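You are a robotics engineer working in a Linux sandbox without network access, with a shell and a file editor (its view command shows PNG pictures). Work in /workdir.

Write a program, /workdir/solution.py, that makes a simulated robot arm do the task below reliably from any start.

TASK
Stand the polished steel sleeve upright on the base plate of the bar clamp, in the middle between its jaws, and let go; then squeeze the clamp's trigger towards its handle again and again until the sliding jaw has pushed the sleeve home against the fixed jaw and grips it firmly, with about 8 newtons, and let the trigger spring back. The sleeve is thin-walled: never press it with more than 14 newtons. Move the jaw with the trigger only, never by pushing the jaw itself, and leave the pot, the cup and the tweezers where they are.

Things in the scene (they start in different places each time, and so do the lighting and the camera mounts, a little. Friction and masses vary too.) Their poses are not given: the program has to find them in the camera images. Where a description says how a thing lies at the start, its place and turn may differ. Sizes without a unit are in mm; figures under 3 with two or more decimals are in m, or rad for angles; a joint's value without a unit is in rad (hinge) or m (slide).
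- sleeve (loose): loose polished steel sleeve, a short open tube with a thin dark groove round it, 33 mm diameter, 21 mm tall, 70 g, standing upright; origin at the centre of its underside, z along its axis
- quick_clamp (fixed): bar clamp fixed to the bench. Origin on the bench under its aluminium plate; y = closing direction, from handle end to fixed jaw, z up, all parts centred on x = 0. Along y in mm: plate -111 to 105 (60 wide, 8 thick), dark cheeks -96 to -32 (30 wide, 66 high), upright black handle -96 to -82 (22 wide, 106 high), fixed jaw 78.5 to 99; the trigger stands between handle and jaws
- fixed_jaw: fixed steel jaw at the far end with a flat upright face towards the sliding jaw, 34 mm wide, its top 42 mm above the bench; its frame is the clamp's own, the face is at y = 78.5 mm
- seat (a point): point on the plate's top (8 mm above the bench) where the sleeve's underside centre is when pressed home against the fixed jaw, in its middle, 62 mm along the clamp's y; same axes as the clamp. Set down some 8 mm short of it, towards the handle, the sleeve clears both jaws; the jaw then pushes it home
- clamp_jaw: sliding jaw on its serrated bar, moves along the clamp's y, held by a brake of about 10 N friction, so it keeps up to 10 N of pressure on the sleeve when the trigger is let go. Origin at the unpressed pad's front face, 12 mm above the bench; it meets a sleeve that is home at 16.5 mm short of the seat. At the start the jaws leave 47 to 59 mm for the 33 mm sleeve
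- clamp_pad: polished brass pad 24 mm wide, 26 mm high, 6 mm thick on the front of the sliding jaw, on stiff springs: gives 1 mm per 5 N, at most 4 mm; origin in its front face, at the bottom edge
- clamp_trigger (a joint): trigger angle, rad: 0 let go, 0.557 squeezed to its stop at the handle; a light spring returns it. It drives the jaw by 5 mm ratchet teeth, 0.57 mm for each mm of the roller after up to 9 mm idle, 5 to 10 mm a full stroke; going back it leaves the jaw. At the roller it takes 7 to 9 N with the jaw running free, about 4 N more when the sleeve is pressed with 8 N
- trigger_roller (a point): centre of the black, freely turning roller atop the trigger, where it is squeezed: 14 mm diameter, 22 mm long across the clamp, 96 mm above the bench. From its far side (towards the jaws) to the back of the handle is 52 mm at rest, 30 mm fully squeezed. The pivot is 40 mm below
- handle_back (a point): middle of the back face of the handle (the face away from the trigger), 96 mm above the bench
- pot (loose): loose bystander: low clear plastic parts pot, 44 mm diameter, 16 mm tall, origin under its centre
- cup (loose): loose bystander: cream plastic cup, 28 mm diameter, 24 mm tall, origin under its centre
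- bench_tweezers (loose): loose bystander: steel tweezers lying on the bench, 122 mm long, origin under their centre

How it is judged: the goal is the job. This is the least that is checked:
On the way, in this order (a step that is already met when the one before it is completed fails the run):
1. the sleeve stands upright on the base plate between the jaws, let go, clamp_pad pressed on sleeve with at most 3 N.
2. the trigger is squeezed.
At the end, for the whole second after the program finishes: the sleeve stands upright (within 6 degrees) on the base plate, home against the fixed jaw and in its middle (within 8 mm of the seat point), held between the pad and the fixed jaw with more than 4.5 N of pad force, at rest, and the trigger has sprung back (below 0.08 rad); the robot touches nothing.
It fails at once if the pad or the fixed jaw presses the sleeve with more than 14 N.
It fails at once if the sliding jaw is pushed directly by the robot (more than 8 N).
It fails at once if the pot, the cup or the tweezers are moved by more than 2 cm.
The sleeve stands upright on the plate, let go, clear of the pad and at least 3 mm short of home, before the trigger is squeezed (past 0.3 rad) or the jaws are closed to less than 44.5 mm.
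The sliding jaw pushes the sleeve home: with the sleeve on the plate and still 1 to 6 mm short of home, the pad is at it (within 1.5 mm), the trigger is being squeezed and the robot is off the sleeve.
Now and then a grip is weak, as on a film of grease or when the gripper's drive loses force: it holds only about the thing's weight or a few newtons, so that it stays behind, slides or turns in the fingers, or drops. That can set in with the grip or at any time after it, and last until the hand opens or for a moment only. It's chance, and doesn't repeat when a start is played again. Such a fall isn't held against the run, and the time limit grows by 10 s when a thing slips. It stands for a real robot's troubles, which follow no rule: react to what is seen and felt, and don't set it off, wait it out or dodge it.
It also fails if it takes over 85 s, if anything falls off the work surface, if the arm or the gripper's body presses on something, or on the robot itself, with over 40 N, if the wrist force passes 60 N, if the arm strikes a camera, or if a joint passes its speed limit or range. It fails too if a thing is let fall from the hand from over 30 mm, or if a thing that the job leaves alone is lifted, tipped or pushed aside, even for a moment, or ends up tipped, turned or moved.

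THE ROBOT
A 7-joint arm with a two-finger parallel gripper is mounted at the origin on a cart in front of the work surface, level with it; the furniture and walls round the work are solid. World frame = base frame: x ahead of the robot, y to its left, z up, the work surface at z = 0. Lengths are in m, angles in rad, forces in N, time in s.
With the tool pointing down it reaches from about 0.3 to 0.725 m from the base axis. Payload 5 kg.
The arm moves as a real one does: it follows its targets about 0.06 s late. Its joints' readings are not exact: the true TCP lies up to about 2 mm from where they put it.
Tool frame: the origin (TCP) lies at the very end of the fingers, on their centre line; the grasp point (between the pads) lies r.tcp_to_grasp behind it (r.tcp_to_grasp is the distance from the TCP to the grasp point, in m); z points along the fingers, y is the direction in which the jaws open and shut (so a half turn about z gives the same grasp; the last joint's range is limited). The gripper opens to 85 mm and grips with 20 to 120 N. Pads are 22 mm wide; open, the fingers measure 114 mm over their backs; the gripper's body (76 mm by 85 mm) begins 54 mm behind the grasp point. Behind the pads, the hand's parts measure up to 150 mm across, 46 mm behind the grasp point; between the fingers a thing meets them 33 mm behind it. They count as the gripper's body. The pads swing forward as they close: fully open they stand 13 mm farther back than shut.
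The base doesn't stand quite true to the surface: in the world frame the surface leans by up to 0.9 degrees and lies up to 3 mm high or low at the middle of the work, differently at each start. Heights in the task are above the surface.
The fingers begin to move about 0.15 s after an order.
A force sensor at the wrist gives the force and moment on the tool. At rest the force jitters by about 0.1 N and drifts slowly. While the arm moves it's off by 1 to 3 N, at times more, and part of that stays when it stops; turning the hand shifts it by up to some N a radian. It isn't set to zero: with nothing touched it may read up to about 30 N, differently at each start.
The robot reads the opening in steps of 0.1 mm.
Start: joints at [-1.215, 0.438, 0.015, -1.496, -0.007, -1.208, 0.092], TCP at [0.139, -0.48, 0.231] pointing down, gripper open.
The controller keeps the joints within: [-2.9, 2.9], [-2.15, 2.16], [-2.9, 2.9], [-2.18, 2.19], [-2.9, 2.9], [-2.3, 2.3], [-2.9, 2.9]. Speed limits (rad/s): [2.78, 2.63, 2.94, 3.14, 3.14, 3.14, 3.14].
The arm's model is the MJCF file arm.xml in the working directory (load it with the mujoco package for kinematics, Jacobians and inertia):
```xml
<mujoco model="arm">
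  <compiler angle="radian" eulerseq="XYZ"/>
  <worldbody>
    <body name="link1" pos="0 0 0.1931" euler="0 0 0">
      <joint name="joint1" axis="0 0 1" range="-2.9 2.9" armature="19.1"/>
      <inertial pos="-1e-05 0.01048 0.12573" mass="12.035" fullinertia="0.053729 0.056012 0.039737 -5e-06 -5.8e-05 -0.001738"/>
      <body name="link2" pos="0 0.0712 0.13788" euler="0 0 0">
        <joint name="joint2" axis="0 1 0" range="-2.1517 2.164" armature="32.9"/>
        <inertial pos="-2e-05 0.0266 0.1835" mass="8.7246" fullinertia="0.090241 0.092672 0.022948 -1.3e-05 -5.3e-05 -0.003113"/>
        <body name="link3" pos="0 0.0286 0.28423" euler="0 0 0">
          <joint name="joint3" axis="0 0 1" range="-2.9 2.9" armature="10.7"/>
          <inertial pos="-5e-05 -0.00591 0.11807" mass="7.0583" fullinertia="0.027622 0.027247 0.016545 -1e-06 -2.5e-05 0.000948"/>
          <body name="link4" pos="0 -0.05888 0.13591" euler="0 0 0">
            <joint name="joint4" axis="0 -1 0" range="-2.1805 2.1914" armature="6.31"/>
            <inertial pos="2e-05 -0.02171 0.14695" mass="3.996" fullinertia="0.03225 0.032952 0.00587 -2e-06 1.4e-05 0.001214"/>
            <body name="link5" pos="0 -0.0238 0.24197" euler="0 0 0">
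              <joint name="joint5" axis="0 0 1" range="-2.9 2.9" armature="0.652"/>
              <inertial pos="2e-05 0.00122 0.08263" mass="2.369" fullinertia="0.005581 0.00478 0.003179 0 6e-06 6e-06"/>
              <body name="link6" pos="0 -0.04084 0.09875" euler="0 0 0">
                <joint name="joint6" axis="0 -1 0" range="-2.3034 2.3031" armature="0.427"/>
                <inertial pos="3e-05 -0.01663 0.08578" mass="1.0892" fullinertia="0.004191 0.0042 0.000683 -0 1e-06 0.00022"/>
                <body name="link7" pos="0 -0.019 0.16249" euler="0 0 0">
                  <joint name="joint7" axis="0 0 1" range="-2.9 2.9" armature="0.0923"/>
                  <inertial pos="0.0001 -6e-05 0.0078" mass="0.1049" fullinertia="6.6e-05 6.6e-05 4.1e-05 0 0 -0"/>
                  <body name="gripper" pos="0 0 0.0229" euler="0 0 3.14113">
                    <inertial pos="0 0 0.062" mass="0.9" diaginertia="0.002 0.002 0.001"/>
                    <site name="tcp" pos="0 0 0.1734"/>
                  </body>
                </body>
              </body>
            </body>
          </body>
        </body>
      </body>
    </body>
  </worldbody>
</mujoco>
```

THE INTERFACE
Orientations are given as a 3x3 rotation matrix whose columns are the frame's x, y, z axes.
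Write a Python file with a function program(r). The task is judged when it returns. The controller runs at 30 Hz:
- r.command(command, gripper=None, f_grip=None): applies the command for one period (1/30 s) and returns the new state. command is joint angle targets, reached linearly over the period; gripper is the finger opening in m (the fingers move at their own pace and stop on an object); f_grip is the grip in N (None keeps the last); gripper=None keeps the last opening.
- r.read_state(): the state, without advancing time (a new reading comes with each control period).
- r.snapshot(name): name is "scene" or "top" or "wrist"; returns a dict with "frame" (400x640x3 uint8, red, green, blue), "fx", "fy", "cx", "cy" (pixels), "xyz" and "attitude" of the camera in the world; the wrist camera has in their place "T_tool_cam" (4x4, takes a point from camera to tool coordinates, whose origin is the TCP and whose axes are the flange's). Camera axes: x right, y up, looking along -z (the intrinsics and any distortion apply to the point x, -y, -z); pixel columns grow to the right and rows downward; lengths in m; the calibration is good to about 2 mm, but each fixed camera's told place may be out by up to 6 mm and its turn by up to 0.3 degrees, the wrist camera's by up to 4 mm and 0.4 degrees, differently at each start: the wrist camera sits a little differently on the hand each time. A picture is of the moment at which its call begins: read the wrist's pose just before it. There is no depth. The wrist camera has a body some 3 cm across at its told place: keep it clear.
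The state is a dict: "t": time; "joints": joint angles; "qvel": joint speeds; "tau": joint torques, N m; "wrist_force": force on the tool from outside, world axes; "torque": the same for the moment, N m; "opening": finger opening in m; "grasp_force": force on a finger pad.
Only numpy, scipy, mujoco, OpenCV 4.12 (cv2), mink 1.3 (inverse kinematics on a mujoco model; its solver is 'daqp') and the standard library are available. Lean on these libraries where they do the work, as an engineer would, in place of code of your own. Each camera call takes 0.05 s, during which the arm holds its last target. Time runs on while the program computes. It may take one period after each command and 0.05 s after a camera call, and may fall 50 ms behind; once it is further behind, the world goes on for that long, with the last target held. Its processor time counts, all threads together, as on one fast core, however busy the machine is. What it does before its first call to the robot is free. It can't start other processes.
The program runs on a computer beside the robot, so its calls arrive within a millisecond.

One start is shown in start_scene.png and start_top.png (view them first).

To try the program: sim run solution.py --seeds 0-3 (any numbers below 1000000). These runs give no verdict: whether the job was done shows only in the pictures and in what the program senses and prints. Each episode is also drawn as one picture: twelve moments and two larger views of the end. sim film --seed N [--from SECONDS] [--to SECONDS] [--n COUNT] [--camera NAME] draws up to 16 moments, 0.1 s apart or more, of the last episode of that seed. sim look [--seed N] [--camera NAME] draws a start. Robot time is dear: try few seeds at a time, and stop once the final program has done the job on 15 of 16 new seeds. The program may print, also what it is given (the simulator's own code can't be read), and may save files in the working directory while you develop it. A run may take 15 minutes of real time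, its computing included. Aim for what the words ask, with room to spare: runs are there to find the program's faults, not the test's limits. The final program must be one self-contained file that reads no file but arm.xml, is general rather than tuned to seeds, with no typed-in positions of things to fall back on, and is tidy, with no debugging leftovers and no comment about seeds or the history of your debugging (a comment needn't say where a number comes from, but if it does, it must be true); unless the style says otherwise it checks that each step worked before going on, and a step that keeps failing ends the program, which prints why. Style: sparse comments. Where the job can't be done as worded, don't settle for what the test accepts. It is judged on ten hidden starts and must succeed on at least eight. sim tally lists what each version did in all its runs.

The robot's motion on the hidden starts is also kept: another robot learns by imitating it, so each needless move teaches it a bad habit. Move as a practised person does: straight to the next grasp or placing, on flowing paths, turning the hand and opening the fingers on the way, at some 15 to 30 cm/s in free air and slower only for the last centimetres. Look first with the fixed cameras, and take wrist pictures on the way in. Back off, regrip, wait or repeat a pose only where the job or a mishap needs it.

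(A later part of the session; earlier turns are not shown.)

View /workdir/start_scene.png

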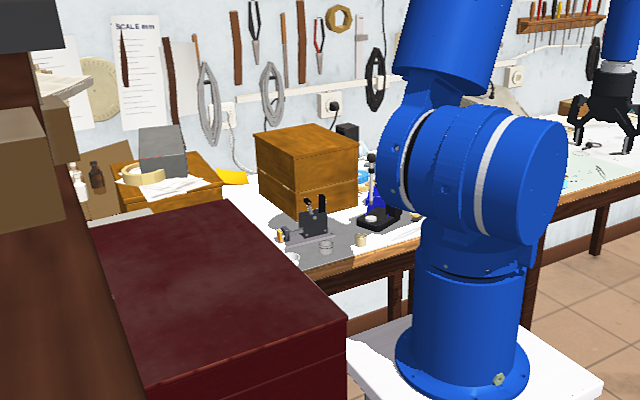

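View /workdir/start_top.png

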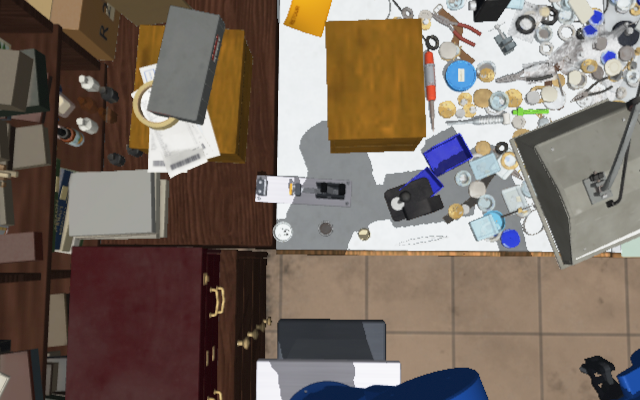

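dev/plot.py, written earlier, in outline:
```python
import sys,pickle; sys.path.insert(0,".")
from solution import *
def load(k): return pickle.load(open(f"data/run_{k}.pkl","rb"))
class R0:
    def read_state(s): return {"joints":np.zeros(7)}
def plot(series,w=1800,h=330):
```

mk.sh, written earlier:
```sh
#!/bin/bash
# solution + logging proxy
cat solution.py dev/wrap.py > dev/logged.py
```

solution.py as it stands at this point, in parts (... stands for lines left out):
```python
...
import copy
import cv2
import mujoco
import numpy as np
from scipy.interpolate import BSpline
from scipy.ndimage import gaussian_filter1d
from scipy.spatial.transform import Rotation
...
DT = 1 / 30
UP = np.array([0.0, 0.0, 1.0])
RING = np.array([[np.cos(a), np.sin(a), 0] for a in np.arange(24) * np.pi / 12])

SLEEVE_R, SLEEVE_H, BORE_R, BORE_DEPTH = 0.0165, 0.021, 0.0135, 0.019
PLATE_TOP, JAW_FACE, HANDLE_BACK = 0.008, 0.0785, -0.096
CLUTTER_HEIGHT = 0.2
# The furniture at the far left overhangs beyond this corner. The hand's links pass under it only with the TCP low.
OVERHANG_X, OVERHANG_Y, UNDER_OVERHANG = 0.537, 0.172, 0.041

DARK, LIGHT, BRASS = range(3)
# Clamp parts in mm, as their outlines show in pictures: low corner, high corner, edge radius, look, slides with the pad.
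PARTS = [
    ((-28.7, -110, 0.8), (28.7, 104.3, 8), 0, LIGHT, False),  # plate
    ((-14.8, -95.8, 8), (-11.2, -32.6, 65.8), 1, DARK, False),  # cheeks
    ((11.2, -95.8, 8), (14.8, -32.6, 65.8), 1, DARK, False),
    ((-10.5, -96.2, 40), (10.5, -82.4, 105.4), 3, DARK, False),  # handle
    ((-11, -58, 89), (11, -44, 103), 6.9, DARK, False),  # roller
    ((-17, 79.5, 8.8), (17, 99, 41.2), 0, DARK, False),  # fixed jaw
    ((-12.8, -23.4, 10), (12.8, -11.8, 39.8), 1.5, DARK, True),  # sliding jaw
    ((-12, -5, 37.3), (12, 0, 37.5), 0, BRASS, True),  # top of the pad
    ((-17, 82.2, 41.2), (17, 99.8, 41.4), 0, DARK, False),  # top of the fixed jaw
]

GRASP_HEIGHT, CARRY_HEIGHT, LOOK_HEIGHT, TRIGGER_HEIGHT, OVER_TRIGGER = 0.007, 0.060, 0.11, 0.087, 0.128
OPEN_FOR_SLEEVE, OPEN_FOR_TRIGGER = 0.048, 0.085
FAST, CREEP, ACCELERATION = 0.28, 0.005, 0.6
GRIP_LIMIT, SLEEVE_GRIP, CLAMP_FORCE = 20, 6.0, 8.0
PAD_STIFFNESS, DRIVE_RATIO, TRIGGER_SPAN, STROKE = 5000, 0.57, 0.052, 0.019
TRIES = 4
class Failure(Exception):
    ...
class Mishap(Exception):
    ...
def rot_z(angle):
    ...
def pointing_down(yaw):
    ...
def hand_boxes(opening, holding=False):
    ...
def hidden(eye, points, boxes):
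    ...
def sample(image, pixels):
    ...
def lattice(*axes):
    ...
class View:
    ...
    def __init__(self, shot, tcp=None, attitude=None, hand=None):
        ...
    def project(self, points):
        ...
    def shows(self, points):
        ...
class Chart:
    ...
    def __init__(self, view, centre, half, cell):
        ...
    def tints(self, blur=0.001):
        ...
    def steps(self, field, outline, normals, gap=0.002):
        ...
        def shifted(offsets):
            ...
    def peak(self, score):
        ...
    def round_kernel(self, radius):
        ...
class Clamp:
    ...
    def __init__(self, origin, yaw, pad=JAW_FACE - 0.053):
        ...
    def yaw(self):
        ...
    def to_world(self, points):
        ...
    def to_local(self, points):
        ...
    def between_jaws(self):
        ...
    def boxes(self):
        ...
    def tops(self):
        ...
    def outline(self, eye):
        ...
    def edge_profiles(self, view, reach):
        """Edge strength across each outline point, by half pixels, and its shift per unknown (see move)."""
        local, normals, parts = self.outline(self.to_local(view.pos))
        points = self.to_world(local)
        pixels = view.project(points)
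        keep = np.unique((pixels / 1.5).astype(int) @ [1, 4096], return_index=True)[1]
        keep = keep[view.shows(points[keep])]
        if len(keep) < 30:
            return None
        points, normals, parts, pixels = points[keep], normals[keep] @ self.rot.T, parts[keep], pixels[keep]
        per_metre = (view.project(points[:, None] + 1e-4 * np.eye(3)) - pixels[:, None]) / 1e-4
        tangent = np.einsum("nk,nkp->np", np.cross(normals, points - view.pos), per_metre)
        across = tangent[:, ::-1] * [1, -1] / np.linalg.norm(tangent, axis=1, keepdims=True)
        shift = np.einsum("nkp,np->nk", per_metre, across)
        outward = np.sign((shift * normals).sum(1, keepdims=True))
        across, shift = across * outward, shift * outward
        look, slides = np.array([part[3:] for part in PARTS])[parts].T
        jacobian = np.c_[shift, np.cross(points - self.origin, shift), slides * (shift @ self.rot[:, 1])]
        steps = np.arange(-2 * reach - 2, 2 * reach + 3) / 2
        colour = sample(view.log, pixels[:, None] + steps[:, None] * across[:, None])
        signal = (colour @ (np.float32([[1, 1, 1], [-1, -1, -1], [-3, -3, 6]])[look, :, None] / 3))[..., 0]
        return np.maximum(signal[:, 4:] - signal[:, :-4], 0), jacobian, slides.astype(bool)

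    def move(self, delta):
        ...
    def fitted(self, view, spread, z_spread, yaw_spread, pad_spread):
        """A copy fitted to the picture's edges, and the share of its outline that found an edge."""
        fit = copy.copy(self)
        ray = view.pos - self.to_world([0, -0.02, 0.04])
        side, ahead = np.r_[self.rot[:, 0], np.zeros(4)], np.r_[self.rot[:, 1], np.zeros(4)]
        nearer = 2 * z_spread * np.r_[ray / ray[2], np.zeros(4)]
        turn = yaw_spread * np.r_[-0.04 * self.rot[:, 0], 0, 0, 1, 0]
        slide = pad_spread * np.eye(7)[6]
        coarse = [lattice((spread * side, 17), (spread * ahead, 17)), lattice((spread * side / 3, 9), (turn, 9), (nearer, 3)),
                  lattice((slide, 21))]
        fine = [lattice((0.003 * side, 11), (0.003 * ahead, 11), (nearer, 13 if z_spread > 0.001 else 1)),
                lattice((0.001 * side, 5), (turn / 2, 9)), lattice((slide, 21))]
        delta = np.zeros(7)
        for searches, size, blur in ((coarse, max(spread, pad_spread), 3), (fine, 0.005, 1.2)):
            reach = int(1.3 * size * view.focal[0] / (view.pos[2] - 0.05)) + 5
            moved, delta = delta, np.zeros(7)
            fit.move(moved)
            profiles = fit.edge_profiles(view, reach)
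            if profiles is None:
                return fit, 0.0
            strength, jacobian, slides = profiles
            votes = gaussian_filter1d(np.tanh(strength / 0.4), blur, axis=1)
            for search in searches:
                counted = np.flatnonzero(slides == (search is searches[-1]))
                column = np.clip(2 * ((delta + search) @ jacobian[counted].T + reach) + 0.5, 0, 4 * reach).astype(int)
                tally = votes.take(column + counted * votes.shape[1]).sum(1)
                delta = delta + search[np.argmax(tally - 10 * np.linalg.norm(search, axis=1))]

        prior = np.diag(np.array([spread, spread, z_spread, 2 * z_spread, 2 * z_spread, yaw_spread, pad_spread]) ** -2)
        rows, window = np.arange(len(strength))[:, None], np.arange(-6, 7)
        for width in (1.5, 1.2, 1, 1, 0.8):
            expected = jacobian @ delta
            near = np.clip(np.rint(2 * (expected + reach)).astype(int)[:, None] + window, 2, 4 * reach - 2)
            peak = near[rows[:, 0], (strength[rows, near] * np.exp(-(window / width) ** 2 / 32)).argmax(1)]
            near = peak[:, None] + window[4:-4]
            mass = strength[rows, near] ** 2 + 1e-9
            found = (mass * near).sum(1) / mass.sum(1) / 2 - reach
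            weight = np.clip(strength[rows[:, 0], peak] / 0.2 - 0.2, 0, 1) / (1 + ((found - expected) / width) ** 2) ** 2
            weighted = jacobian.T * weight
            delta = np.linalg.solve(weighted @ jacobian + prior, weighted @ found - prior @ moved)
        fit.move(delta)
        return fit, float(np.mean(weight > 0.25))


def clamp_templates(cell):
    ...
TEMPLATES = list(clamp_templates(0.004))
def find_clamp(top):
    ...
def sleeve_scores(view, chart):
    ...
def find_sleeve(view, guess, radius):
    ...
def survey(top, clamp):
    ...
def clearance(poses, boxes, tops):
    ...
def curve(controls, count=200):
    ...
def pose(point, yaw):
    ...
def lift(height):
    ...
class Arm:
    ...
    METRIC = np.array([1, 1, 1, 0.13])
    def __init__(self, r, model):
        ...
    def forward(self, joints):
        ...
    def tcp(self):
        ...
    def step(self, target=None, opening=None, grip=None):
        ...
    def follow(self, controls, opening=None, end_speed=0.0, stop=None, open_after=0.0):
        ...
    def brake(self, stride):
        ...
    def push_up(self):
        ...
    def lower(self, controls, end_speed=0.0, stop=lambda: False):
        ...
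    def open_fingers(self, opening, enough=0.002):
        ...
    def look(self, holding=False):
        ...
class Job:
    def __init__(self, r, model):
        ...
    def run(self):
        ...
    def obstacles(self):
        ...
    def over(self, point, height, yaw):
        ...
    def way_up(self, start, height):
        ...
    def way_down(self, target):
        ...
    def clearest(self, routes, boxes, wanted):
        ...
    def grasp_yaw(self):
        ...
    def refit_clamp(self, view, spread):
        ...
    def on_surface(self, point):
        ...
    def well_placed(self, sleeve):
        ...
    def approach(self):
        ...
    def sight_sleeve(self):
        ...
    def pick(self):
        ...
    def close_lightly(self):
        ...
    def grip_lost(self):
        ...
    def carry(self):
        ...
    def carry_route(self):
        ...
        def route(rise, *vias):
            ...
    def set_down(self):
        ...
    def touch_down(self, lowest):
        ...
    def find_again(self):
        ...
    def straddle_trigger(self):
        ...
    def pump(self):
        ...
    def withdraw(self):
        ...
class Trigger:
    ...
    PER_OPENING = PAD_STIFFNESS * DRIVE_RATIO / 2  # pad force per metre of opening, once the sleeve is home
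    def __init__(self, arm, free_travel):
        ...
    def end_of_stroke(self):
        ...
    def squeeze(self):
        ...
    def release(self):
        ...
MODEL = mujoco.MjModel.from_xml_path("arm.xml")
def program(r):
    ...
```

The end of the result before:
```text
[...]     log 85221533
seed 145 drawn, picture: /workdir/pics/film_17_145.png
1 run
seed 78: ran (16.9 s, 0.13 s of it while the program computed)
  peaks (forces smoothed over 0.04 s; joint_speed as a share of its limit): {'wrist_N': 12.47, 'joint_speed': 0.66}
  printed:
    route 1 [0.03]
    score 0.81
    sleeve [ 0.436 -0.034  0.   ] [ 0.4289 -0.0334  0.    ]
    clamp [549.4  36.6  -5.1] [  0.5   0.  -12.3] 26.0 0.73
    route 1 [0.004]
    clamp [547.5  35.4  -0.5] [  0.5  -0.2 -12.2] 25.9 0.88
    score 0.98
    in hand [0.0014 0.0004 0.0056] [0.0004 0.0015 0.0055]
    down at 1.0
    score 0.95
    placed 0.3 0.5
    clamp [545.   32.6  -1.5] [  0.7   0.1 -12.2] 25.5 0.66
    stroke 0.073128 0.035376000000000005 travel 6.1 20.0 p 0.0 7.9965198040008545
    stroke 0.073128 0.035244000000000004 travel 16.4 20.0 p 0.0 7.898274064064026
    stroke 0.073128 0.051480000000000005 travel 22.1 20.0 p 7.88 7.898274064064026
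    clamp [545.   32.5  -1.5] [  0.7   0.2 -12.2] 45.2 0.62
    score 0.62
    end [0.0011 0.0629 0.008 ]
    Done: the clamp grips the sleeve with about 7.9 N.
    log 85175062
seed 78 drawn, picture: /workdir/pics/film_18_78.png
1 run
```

```bash
cd /workdir; cat > dev/ov.py <<'E'
import sys,glob; sys.path.insert(0,"dev")
from plot import *
np.set_printoptions(suppress=True,precision=1)
def view(s,hold=False): return View(s[2],*ARM.forward(s[1]["joints"]),hand_boxes(s[1]["opening"],hold))
out=[]
for k in sys.argv[1:]:
    log,shots=load(k); c0=find_clamp(View(shots[0][2])); t,p,*_=arrays(log)
    c0,_=c0.fitted(view(shots[4]),.016,.004,.015,.003)
    for i,s in enumerate(shots[2:4]):
        v=view(s,s[1]["opening"]<.035); j=np.searchsorted(t,s[1]["t"]); print("vel",(p[j]-p[j-1])*30000,v.tcp*1000)
        for z in (.004,-.004,0):
            c=copy.copy(c0); c.origin=c0.origin+[0,0,z]; c,su=c.fitted(v,.008,.004,.015,.003); print(c.origin*1000,np.degrees(Rotation.from_matrix(c.rot).as_rotvec()),round(c.pad*1000,1),round(su,2))
        k=3; im=cv2.resize((255*(s[2]["frame"][...,::-1]/255.)**.6).astype(np.uint8),None,fx=k,fy=k,interpolation=cv2.INTER_CUBIC)
        P=c.to_world(c.outline(c.to_local(v.pos))[0]); P=P[v.shows(P)]; U=(v.project(P)+.5)*k-.5
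        for u in U: cv2.circle(im,tuple(u.round().astype(int).tolist()),1,(0,0,255),-1)
        out.append(im[:,650:1150])
cv2.imwrite("dev/a.png",np.hstack(out))
E
python dev/ov.py 85053388 86970515
```

View /workdir/dev/a.png

```text
vel [  3.5   9.  -58. ] [458.7 204.6  64.4]
[473.7 151.5  10. ] [ 1.   0.  -2.6] 27.0 0.65
[474.1 151.6   7.8] [ 1.  -0.3 -2.9] 27.4 0.6
[473.7 151.6  10. ] [ 1.1  0.1 -2.6] 26.9 0.65
vel [-1.  -0.1 -0.7] [474.1 209.1  16.8]
[474.1 151.3   8. ] [ 1.  -0.2 -3. ] 27.1 0.63
[474.1 151.3   7.9] [ 1.  -0.2 -2.9] 27.2 0.67
[474.1 151.2   8. ] [ 0.8 -0.1 -2.9] 27.2 0.64
vel [  5.9   4.3 -56.4] [458.4 211.7  64.4]
[467.3 160.9   8.4] [-0.4 -0.1 -6.3] 26.6 0.54
[467.4 161.    7.5] [-0.3 -0.2 -6.4] 26.8 0.57
[467.2 160.7   9. ] [ 0.2  0.1 -6.1] 27.0 0.59
vel [-0.8 -0.6 -0.6] [471.7 216.3  15.5]
[467.4 160.8   7.2] [ 0.2 -0.6 -6.3] 27.2 0.69
[467.4 160.8   7.1] [ 0.2 -0.5 -6.3] 27.3 0.69
[467.4 160.8   7.2] [ 0.1 -0.6 -6.3] 27.2 0.66
```

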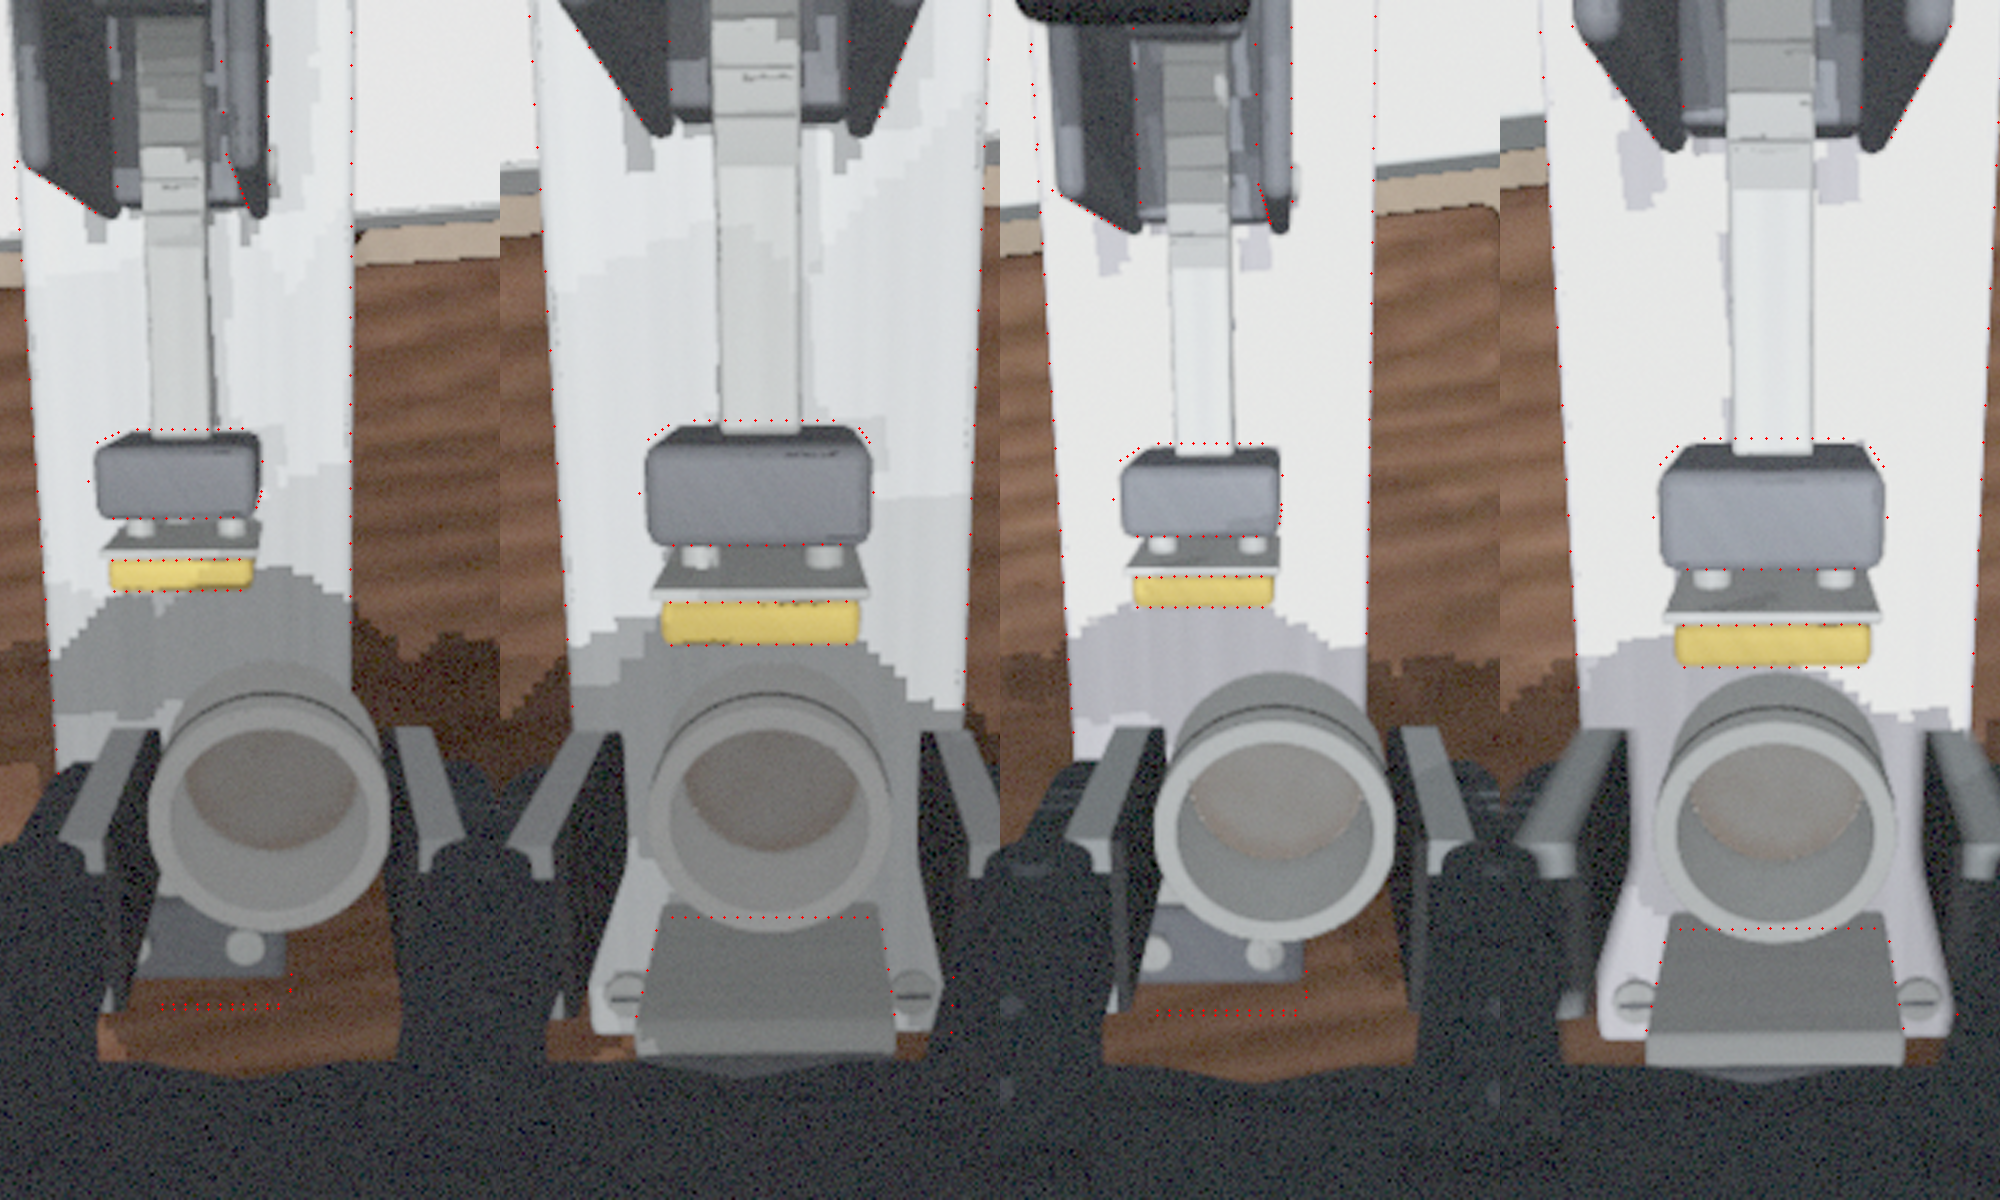

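```bash
cd /workdir; python - <<'E'
exec(open("dev/ed.py").read())
rep("DARK, LIGHT, BRASS = range(3)\n","DARK, LIGHT, STEEL, BRASS = range(4)\nCONTRASTS = np.float32([[1, 1, 1], [-1, -1, -1], [6, 0, -3], [-3, -3, 6]]) / 3  # colour mixes that are low on each look\n")
rep("(np.float32([[1, 1, 1], [-1, -1, -1], [-3, -3, 6]])[look, :, None] / 3)","CONTRASTS[look, :, None]")
rep("(17, 99, 41.2), 0, DARK","(17, 99, 41.2), 0, STEEL"); rep("(17, 99.8, 41.4), 0, DARK","(17, 99.8, 41.4), 0, STEEL")
rep("((-28.7, -110, 0.8), (28.7, 104.3, 8)","((-29.3, -110.3, 0.8), (29.3, 104.5, 8)")
rep("jacobian, slides.astype(bool)","jacobian, slides.astype(bool), np.where(look == LIGHT, 0.25, 1)")
rep("strength, jacobian, slides = profiles","strength, jacobian, slides, trust = profiles")
rep("np.tanh(strength / 0.4), blur, axis=1)","np.tanh(strength / 0.4), blur, axis=1) * trust[:, None]")
rep("weighted = jacobian.T * weight","weighted = jacobian.T * weight * trust")
rep("and its shift per unknown (see move).","its shift per unknown (see move),\n        whether it slides, and how far it can be trusted (the plate's bevel shows differently on different grounds).")
save()
E
OMP_NUM_THREADS=1 python dev/refit.py
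```

```text
data/run_84269833.pkl
     |  [532.3  61.4   1.7] [  0.   -0.2 -14.3] 29.8 0.46  |  [532.2  61.3   1.4] [ -0.1  -0.3 -14.2] 29.8 0.47
     |  [531.   59.6   2.4] [  0.3  -0.5 -13.9] 30.2 0.64  |  [531.   59.5   1.5] [  0.2  -0.5 -13.9] 30.4 0.62
     |  [530.9  60.2   2.5] [  0.5  -0.6 -14. ] 29.7 0.64  |  [530.9  60.2   2.3] [  0.6  -0.6 -14. ] 29.8 0.65
     |  [532.7  60.7   1.1] [  0.7  -0.1 -14.1] 30.1 0.70  |  [532.6  60.7   1. ] [  0.7  -0.1 -14.1] 30.1 0.73
data/run_84896619.pkl
     |  [456.1 154.3   2.8] [-0.  -0.  -8.9] 27.5 0.73  |  [456.9 156.8  -3.6] [ 0.  -0.  -8.8] 27.5 0.51
data/run_85053388.pkl
     |  [472.5 152.7   1.3] [ 0.  -0.  -3.2] 28.1 0.58  |  [471.5 154.4  -2.9] [ 0.   0.  -3.2] 28.1 0.67
     |  [474.4 151.    2.9] [ 0.3 -0.4 -2.9] 28.6 0.69  |  [474.4 151.1   2.8] [ 0.4 -0.4 -3. ] 28.5 0.68
     |  [474.3 151.1   4.4] [ 0.5 -0.4 -2.9] 28.1 0.75  |  [474.6 151.6   3.5] [ 0.3 -0.  -2.6] 27.7 0.51
     |  [471.  153.2   2.6] [ 0.5 -0.1 -3. ] 28.3 0.69  |  [471.  153.1   2.8] [ 0.4 -0.1 -3. ] 28.2 0.68
data/run_85175062.pkl
     |  [549.1  36.7  -3.9] [  0.7   0.  -12.3] 25.9 0.65  |  [549.7  36.9  -5.9] [  0.6   0.2 -12.2] 25.9 0.71
     |  [547.4  35.6  -0.2] [  0.2  -0.2 -12.1] 25.5 0.57  |  [547.5  35.3  -0.6] [  0.1  -0.2 -12.1] 25.8 0.60
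     |  [547.3  35.9  -0.1] [  0.4  -0.1 -12.2] 25.4 0.57  |  [547.3  35.9   0. ] [  0.4  -0.1 -12.2] 25.4 0.57
     |  [545.   32.5  -1.8] [  0.6   0.1 -12.2] 25.7 0.64  |  [545.   32.5  -1.9] [  0.6   0.1 -12.3] 25.7 0.67
data/run_85221533.pkl
     |  [480.  134.3   3.7] [-0.1 -0.2 -4.6] 21.4 0.68  |  [479.7 137.2  -2.3] [-0.  -0.3 -4.6] 21.4 0.67
     |  [480.8 134.1  -0.5] [ 0.2 -0.2 -4.1] 22.3 0.73  |  [480.6 134.   -0.3] [ 0.  -0.2 -4.1] 22.2 0.74
     |  [480.1 134.1   0.8] [-0.4 -0.4 -4.1] 21.5 0.73  |  [480.1 134.1   0.7] [-0.3 -0.3 -4.1] 21.5 0.72
     |  [476.9 132.9  -0.2] [-0.4  0.  -4.2] 21.8 0.80  |  [476.9 133.   -0.4] [-0.3 -0.  -4.2] 21.8 0.84
data/run_85673890.pkl
     |  [560.1  55.6   3. ] [ 0.7 -0.5 -4.8] 25.0 0.61  |  [560.   55.6   3.4] [ 0.1 -0.2 -4.9] 24.6 0.48
     |  [562.   55.4   3.6] [ 0.  -0.4 -4.8] 25.5 0.54  |  [562.   55.6   3.2] [ 0.  -0.4 -4.8] 25.3 0.58
     |  [561.6  55.9   4.3] [ 0.2 -0.4 -4.7] 24.9 0.63  |  [561.6  56.    4.1] [ 0.3 -0.4 -4.8] 24.9 0.64
     |  [559.   54.3   3.4] [ 0.5  0.1 -4.8] 25.3 0.64  |  [559.   54.2   3.5] [ 0.5  0.1 -4.8] 25.3 0.63
data/run_85964078.pkl
     |  [435.5 123.1   3. ] [-0.  -0.  -5.4] 23.7 0.00  |  [435.5 123.1  -3. ] [-0.  -0.  -5.4] 23.7 0.00
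     |  [440.7 117.3   0.7] [-0.1 -0.5 -5.2] 23.8 0.68  |  [440.7 117.3   0.1] [-0.1 -0.5 -5.3] 23.9 0.67
     |  [440.5 117.7   0.4] [-0.1 -0.5 -5.3] 23.5 0.63  |  [440.6 117.2  -0.2] [-0.5 -0.6 -5.2] 23.9 0.66
     |  [439.  116.1  -1.9] [-0.3 -0.4 -5.3] 24.2 0.67  |  [438.9 116.3  -2.2] [-0.2 -0.4 -5.3] 24.2 0.70
data/run_86722175.pkl
     |  [555.5  15.7  -2.5] [-0.8 -0.2 -8.9] 21.0 0.68  |  [555.6  15.6  -2.6] [-0.5 -0.1 -8.7] 21.2 0.66
     |  [555.2  16.1  -3.4] [-0.5  0.2 -8.6] 21.5 0.59  |  [555.1  16.3  -3.5] [-0.4  0.2 -8.6] 21.5 0.57
     |  [554.8  16.6  -2.1] [-0.6  0.2 -8.5] 20.9 0.56  |  [554.8  16.7  -2.3] [-0.6  0.2 -8.6] 20.9 0.60
     |  [558.9  21.   -3.8] [-0.2  0.4 -8.7] 20.9 0.62  |  [558.8  20.9  -4. ] [-0.2  0.5 -8.7] 21.0 0.66
data/run_86970515.pkl
     |  [464.9 173.4   3. ] [ 0.  -0.  -6.3] 28.5 0.00  |  [464.9 173.4  -3. ] [ 0.  -0.  -6.3] 28.5 0.00
     |  [467.5 160.5   1.8] [ 0.1 -0.  -6.4] 28.9 0.64  |  [467.4 160.4   1.9] [ 0.2 -0.  -6.3] 29.0 0.60
     |  [467.5 161.3   6.7] [ 0.7 -0.3 -6.2] 27.1 0.40  |  [467.4 161.    4.2] [ 0.2 -0.4 -6.2] 28.0 0.70
     |  [467.4 162.9   1.3] [ 0.1 -0.2 -6.3] 28.7 0.65  |  [467.3 162.9   1.2] [ 0.2 -0.2 -6.4] 28.8 0.66
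data/run_89682131.pkl
     |  [551.5   3.2   1.1] [-0.4 -0.1  0.1] 27.4 0.56  |  [551.3   3.3   1.4] [-0.4 -0.1  0. ] 27.4 0.56
     |  [550.5   3.3  -2.3] [-0.5 -0.2 -0.4] 27.9 0.50  |  [550.1   3.2   1.3] [-0.4 -0.4  0. ] 27.2 0.52
     |  [550.2   3.2   2.3] [-0.4 -0.6 -0.1] 26.9 0.54  |  [550.    3.1   2.1] [-0.4 -0.3 -0. ] 27.1 0.52
     |  [548.5   4.3   1.2] [-0.6 -0.3 -0.1] 27.0 0.55  |  [548.5   4.3   1.3] [-0.6 -0.3 -0.1] 27.0 0.57
```

```bash
cd /workdir; dev/mk.sh; sim run dev/logged.py --seeds 300-307 | grep -vE "score|route|drawn|  printed"
```

```text
seed 300: ran (17.44 s, 0.24 s of it while the program computed)
  peaks (forces smoothed over 0.04 s; joint_speed as a share of its limit): {'wrist_N': 12.49, 'joint_speed': 0.68}
    sleeve [ 0.518 -0.038  0.   ] [ 0.5186 -0.0388  0.    ]
    clamp [441.1  64.3  -2.3] [ 0.   0.  -5.6] 24.5 0.62
    clamp [442.9  64.7  -1.2] [-0.3 -0.1 -5.7] 25.0 0.58
    in hand [0.0001 0.0004 0.0076] [-0.0004  0.0006  0.0076]
    down at 0.2
    placed -0.3 0.4
    clamp [442.9  62.   -2. ] [-0.3 -0.3 -5.7] 24.8 0.58
    stroke 0.074184 0.036300000000000006 travel 7.0 20.7 p 0.0 7.844676375389099
    stroke 0.074184 0.036300000000000006 travel 17.3 20.7 p 0.0 7.780718207359314
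    stroke 0.074184 0.05346000000000001 travel 22.7 20.7 p 7.76 7.780718207359314
    clamp [443.   61.9  -2. ] [-0.4 -0.4 -5.6] 45.2 0.54
    end [-0.0002  0.0633  0.008 ]
    Done: the clamp grips the sleeve with about 7.8 N.
    log 87839126
seed 301: ran (21.14 s, 0.41 s of it while the program computed)
  peaks (forces smoothed over 0.04 s; joint_speed as a share of its limit): {'wrist_N': 12.52, 'joint_speed': 0.66}
    sleeve [ 0.458 -0.024  0.   ] [ 0.4635 -0.0157  0.    ]
    clamp [563.6  45.3  -4.8] [ -0.1   0.4 -17.6] 18.9 0.58
    clamp [566.   43.6  -3.7] [ -0.3   0.2 -17.5] 18.6 0.53
    in hand [-0.0001  0.0004  0.0088] [-0.0006 -0.0022  0.0088]
    down at -1.1
    placed 0.3 0.5
    clamp [563.2  45.   -5.2] [ -0.3   0.4 -17.5] 18.9 0.57
    stroke 0.074184 0.036300000000000006 travel 8.2 26.6 p 0.0 7.974574863910675
    stroke 0.074184 0.036300000000000006 travel 18.5 26.6 p 0.0 7.9571110010147095
    stroke 0.074184 0.036300000000000006 travel 28.8 26.6 p 5.29 7.9571110010147095
    stroke 0.074184 0.050952000000000004 travel 30.0 26.6 p 7.69 7.9571110010147095
    clamp [563.   45.1  -5.2] [ -0.2   0.6 -17.5] 45.3 0.48
    end [0.0004 0.0628 0.008 ]
    Done: the clamp grips the sleeve with about 7.7 N.
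    log 83741448
seed 302: ran (18.21 s, 0.26 s of it while the program computed)
  peaks (forces smoothed over 0.04 s; joint_speed as a share of its limit): {'wrist_N': 12.57, 'joint_speed': 0.65}
    sleeve [ 0.434 -0.122  0.   ] None
    Mishap: the sleeve is not where it was seen.
    clamp [542.7  17.6  -0.3] [ 0.  -0.  -5.1] 28.4 0.64
    clamp [543.7  18.2  -5.2] [ 0.3 -0.2 -5.2] 28.4 0.48
    placed -115.7 -62.7
    clamp [543.6  17.2  -0.3] [ 0.2 -0.5 -5.4] 29.0 0.59
    in hand [0.0013 0.0004 0.0051] [ 0.0021 -0.0009  0.0051]
    down at 1.0
    placed 0.4 0.4
    clamp [539.   14.5  -1.9] [-0.1 -0.4 -5.5] 28.9 0.6
    stroke 0.07207200000000001 0.034188 travel 8.5 16.6 p 0.0 7.989056557416916
    stroke 0.07207200000000001 0.035508000000000005 travel 18.5 16.6 p 7.84 7.948132753372192
    clamp [539.   14.4  -1.9] [-0.2 -0.4 -5.5] 45.3 0.53
    end [0.0005 0.0634 0.008 ]
    Done: the clamp grips the sleeve with about 7.8 N.
    log 84921868
seed 303: ran (19.3 s, 0.1 s of it while the program computed)
  peaks (forces smoothed over 0.04 s; joint_speed as a share of its limit): {'wrist_N': 12.47, 'joint_speed': 0.66}
    sleeve [ 0.45  -0.016  0.   ] [ 0.4429 -0.021   0.    ]
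    clamp [561.1   2.6  -4.7] [-0.4 -0.3 -3. ] 21.3 0.65
    clamp [560.6   3.   -2.8] [-0.6 -0.1 -3.1] 21.4 0.62
    in hand [0.0005 0.0004 0.008 ] [-0.0006  0.0007  0.008 ]
    down at -0.2
    placed 0.4 0.4
    clamp [563.3   3.7  -4. ] [-0.6  0.1 -3. ] 21.2 0.7
    stroke 0.074184 0.036432000000000006 travel 5.8 24.3 p 0.0 8.084992468357086
    stroke 0.074184 0.036300000000000006 travel 16.1 24.3 p 0.0 8.003176152706146
    stroke 0.074184 0.036432000000000006 travel 26.3 24.3 p 7.01 8.003176152706146
    stroke 0.074184 0.069828 travel 27.0 24.3 p 7.72 8.003176152706146
    clamp [563.3   4.1  -3.9] [-0.5  0.1 -3.1] 45.3 0.63
    end [0.0006 0.0626 0.008 ]
    Done: the clamp grips the sleeve with about 7.7 N.
    log 84765181
seed 304: ran (17.18 s, 0.22 s of it while the program computed)
  peaks (forces smoothed over 0.04 s; joint_speed as a share of its limit): {'wrist_N': 13.04, 'joint_speed': 0.66}
    sleeve [ 0.428 -0.038  0.   ] [ 0.4328 -0.05    0.    ]
    clamp [568.7  39.1  -1.4] [  0.2  -0.  -17.8] 22.9 0.44
    clamp [568.8  39.2  -2. ] [ -0.2   0.2 -18.3] 22.7 0.61
    in hand [0.0001 0.0004 0.0089] [-0.0003 -0.0036  0.0089]
    down at 0.7
    placed -0.4 0.3
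    clamp [570.5  44.3  -2.5] [ -0.1   0.4 -18.3] 22.8 0.57
    stroke 0.074184 0.036300000000000006 travel 9.1 22.7 p 0.0 7.9855696856975555
    stroke 0.074184 0.036300000000000006 travel 19.4 22.7 p 0.0 7.98327773809433
    stroke 0.074184 0.05306400000000001 travel 24.9 22.7 p 7.74 7.98327773809433
    clamp [570.5  44.3  -2.5] [ -0.1   0.4 -18.4] 45.2 0.53
    end [0.0004 0.0628 0.008 ]
    Done: the clamp grips the sleeve with about 7.7 N.
    log 90823963
seed 305: ran (18.37 s, 0.1 s of it while the program computed)
  peaks (forces smoothed over 0.04 s; joint_speed as a share of its limit): {'wrist_N': 12.46, 'joint_speed': 0.67}
    sleeve [ 0.464 -0.052  0.   ] [ 0.4646 -0.0612  0.    ]
    clamp [461.1 142.5  -1. ] [ 0.   0.  -9.1] 19.7 0.22
    clamp [462.7 150.9  -2.1] [ 0.4  0.2 -8.7] 19.9 0.71
    in hand [-0.0003  0.0004  0.0096] [ 0.0005 -0.0002  0.0096]
    down at 3.0
    placed 0.1 1.8
    clamp [463.3 151.5  -2.8] [ 0.5  0.1 -8.7] 19.8 0.69
    stroke 0.073128 0.035244000000000004 travel 7.3 25.7 p 0.0 7.865327596664429
    stroke 0.073128 0.035244000000000004 travel 17.6 25.7 p 0.0 7.794411778450012
    stroke 0.073128 0.035376000000000005 travel 27.9 25.7 p 7.77 7.794411778450012
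    clamp [463.3 151.5  -2.9] [ 0.5  0.1 -8.7] 45.4 0.62
    end [0.0005 0.0627 0.008 ]
    Done: the clamp grips the sleeve with about 7.8 N.
    log 86861614
seed 306: ran (17.61 s, 0.14 s of it while the program computed)
  peaks (forces smoothed over 0.04 s; joint_speed as a share of its limit): {'wrist_N': 12.36, 'joint_speed': 0.66}
    sleeve [ 0.456 -0.002  0.   ] [ 0.4545 -0.0049  0.    ]
    clamp [568.7  50.9  -1.1] [  0.1  -0.  -18.2] 19.3 0.61
    clamp [565.9  51.1   1.2] [ -0.1   0.3 -18. ] 18.8 0.68
    in hand [0.001  0.0002 0.0058] [-0.0003  0.0001  0.0058]
    down at 1.1
    placed 0.0 1.2
    clamp [564.4  49.3  -0. ] [  0.3   0.5 -18.1] 18.7 0.72
    stroke 0.074184 0.036300000000000006 travel 7.9 26.8 p 0.0 7.941579669713974
    stroke 0.074184 0.036300000000000006 travel 18.2 26.8 p 0.0 7.899733185768127
    stroke 0.074184 0.036432000000000006 travel 28.4 26.8 p 7.63 7.899733185768127
    clamp [564.4  49.3  -0.1] [  0.3   0.5 -18.2] 45.3 0.66
    end [0.0004 0.0628 0.008 ]
    Done: the clamp grips the sleeve with about 7.6 N.
    log 86830443
seed 307: ran (17.18 s, 0.15 s of it while the program computed)
  peaks (forces smoothed over 0.04 s; joint_speed as a share of its limit): {'wrist_N': 12.46, 'joint_speed': 0.66}
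    sleeve [ 0.464 -0.072  0.   ] [ 0.4646 -0.0833  0.    ]
    clamp [545.5   3.1  -3. ] [ 0.4  0.2 -2.6] 21.6 0.52
    clamp [541.3   3.5  -2. ] [ 0.3  0.4 -2.6] 21.9 0.61
    in hand [-0.0002  0.0001  0.008 ] [0.0001 0.0031 0.008 ]
    down at 0.4
    placed 0.4 0.4
    clamp [545.3   2.8  -3.3] [ 0.3  0.7 -2.6] 21.6 0.6
    stroke 0.073128 0.035244000000000004 travel 10.3 23.9 p 0.0 7.909723520278931
    stroke 0.073128 0.035244000000000004 travel 20.7 23.9 p 0.0 7.909723520278931
    stroke 0.073128 0.052272000000000006 travel 26.1 23.9 p 7.8 7.909723520278931
    clamp [545.2   2.8  -3.4] [ 0.3  0.7 -2.7] 45.3 0.48
    end [0.0013 0.0627 0.008 ]
    Done: the clamp grips the sleeve with about 7.8 N.
    log 87257380
8 run
```

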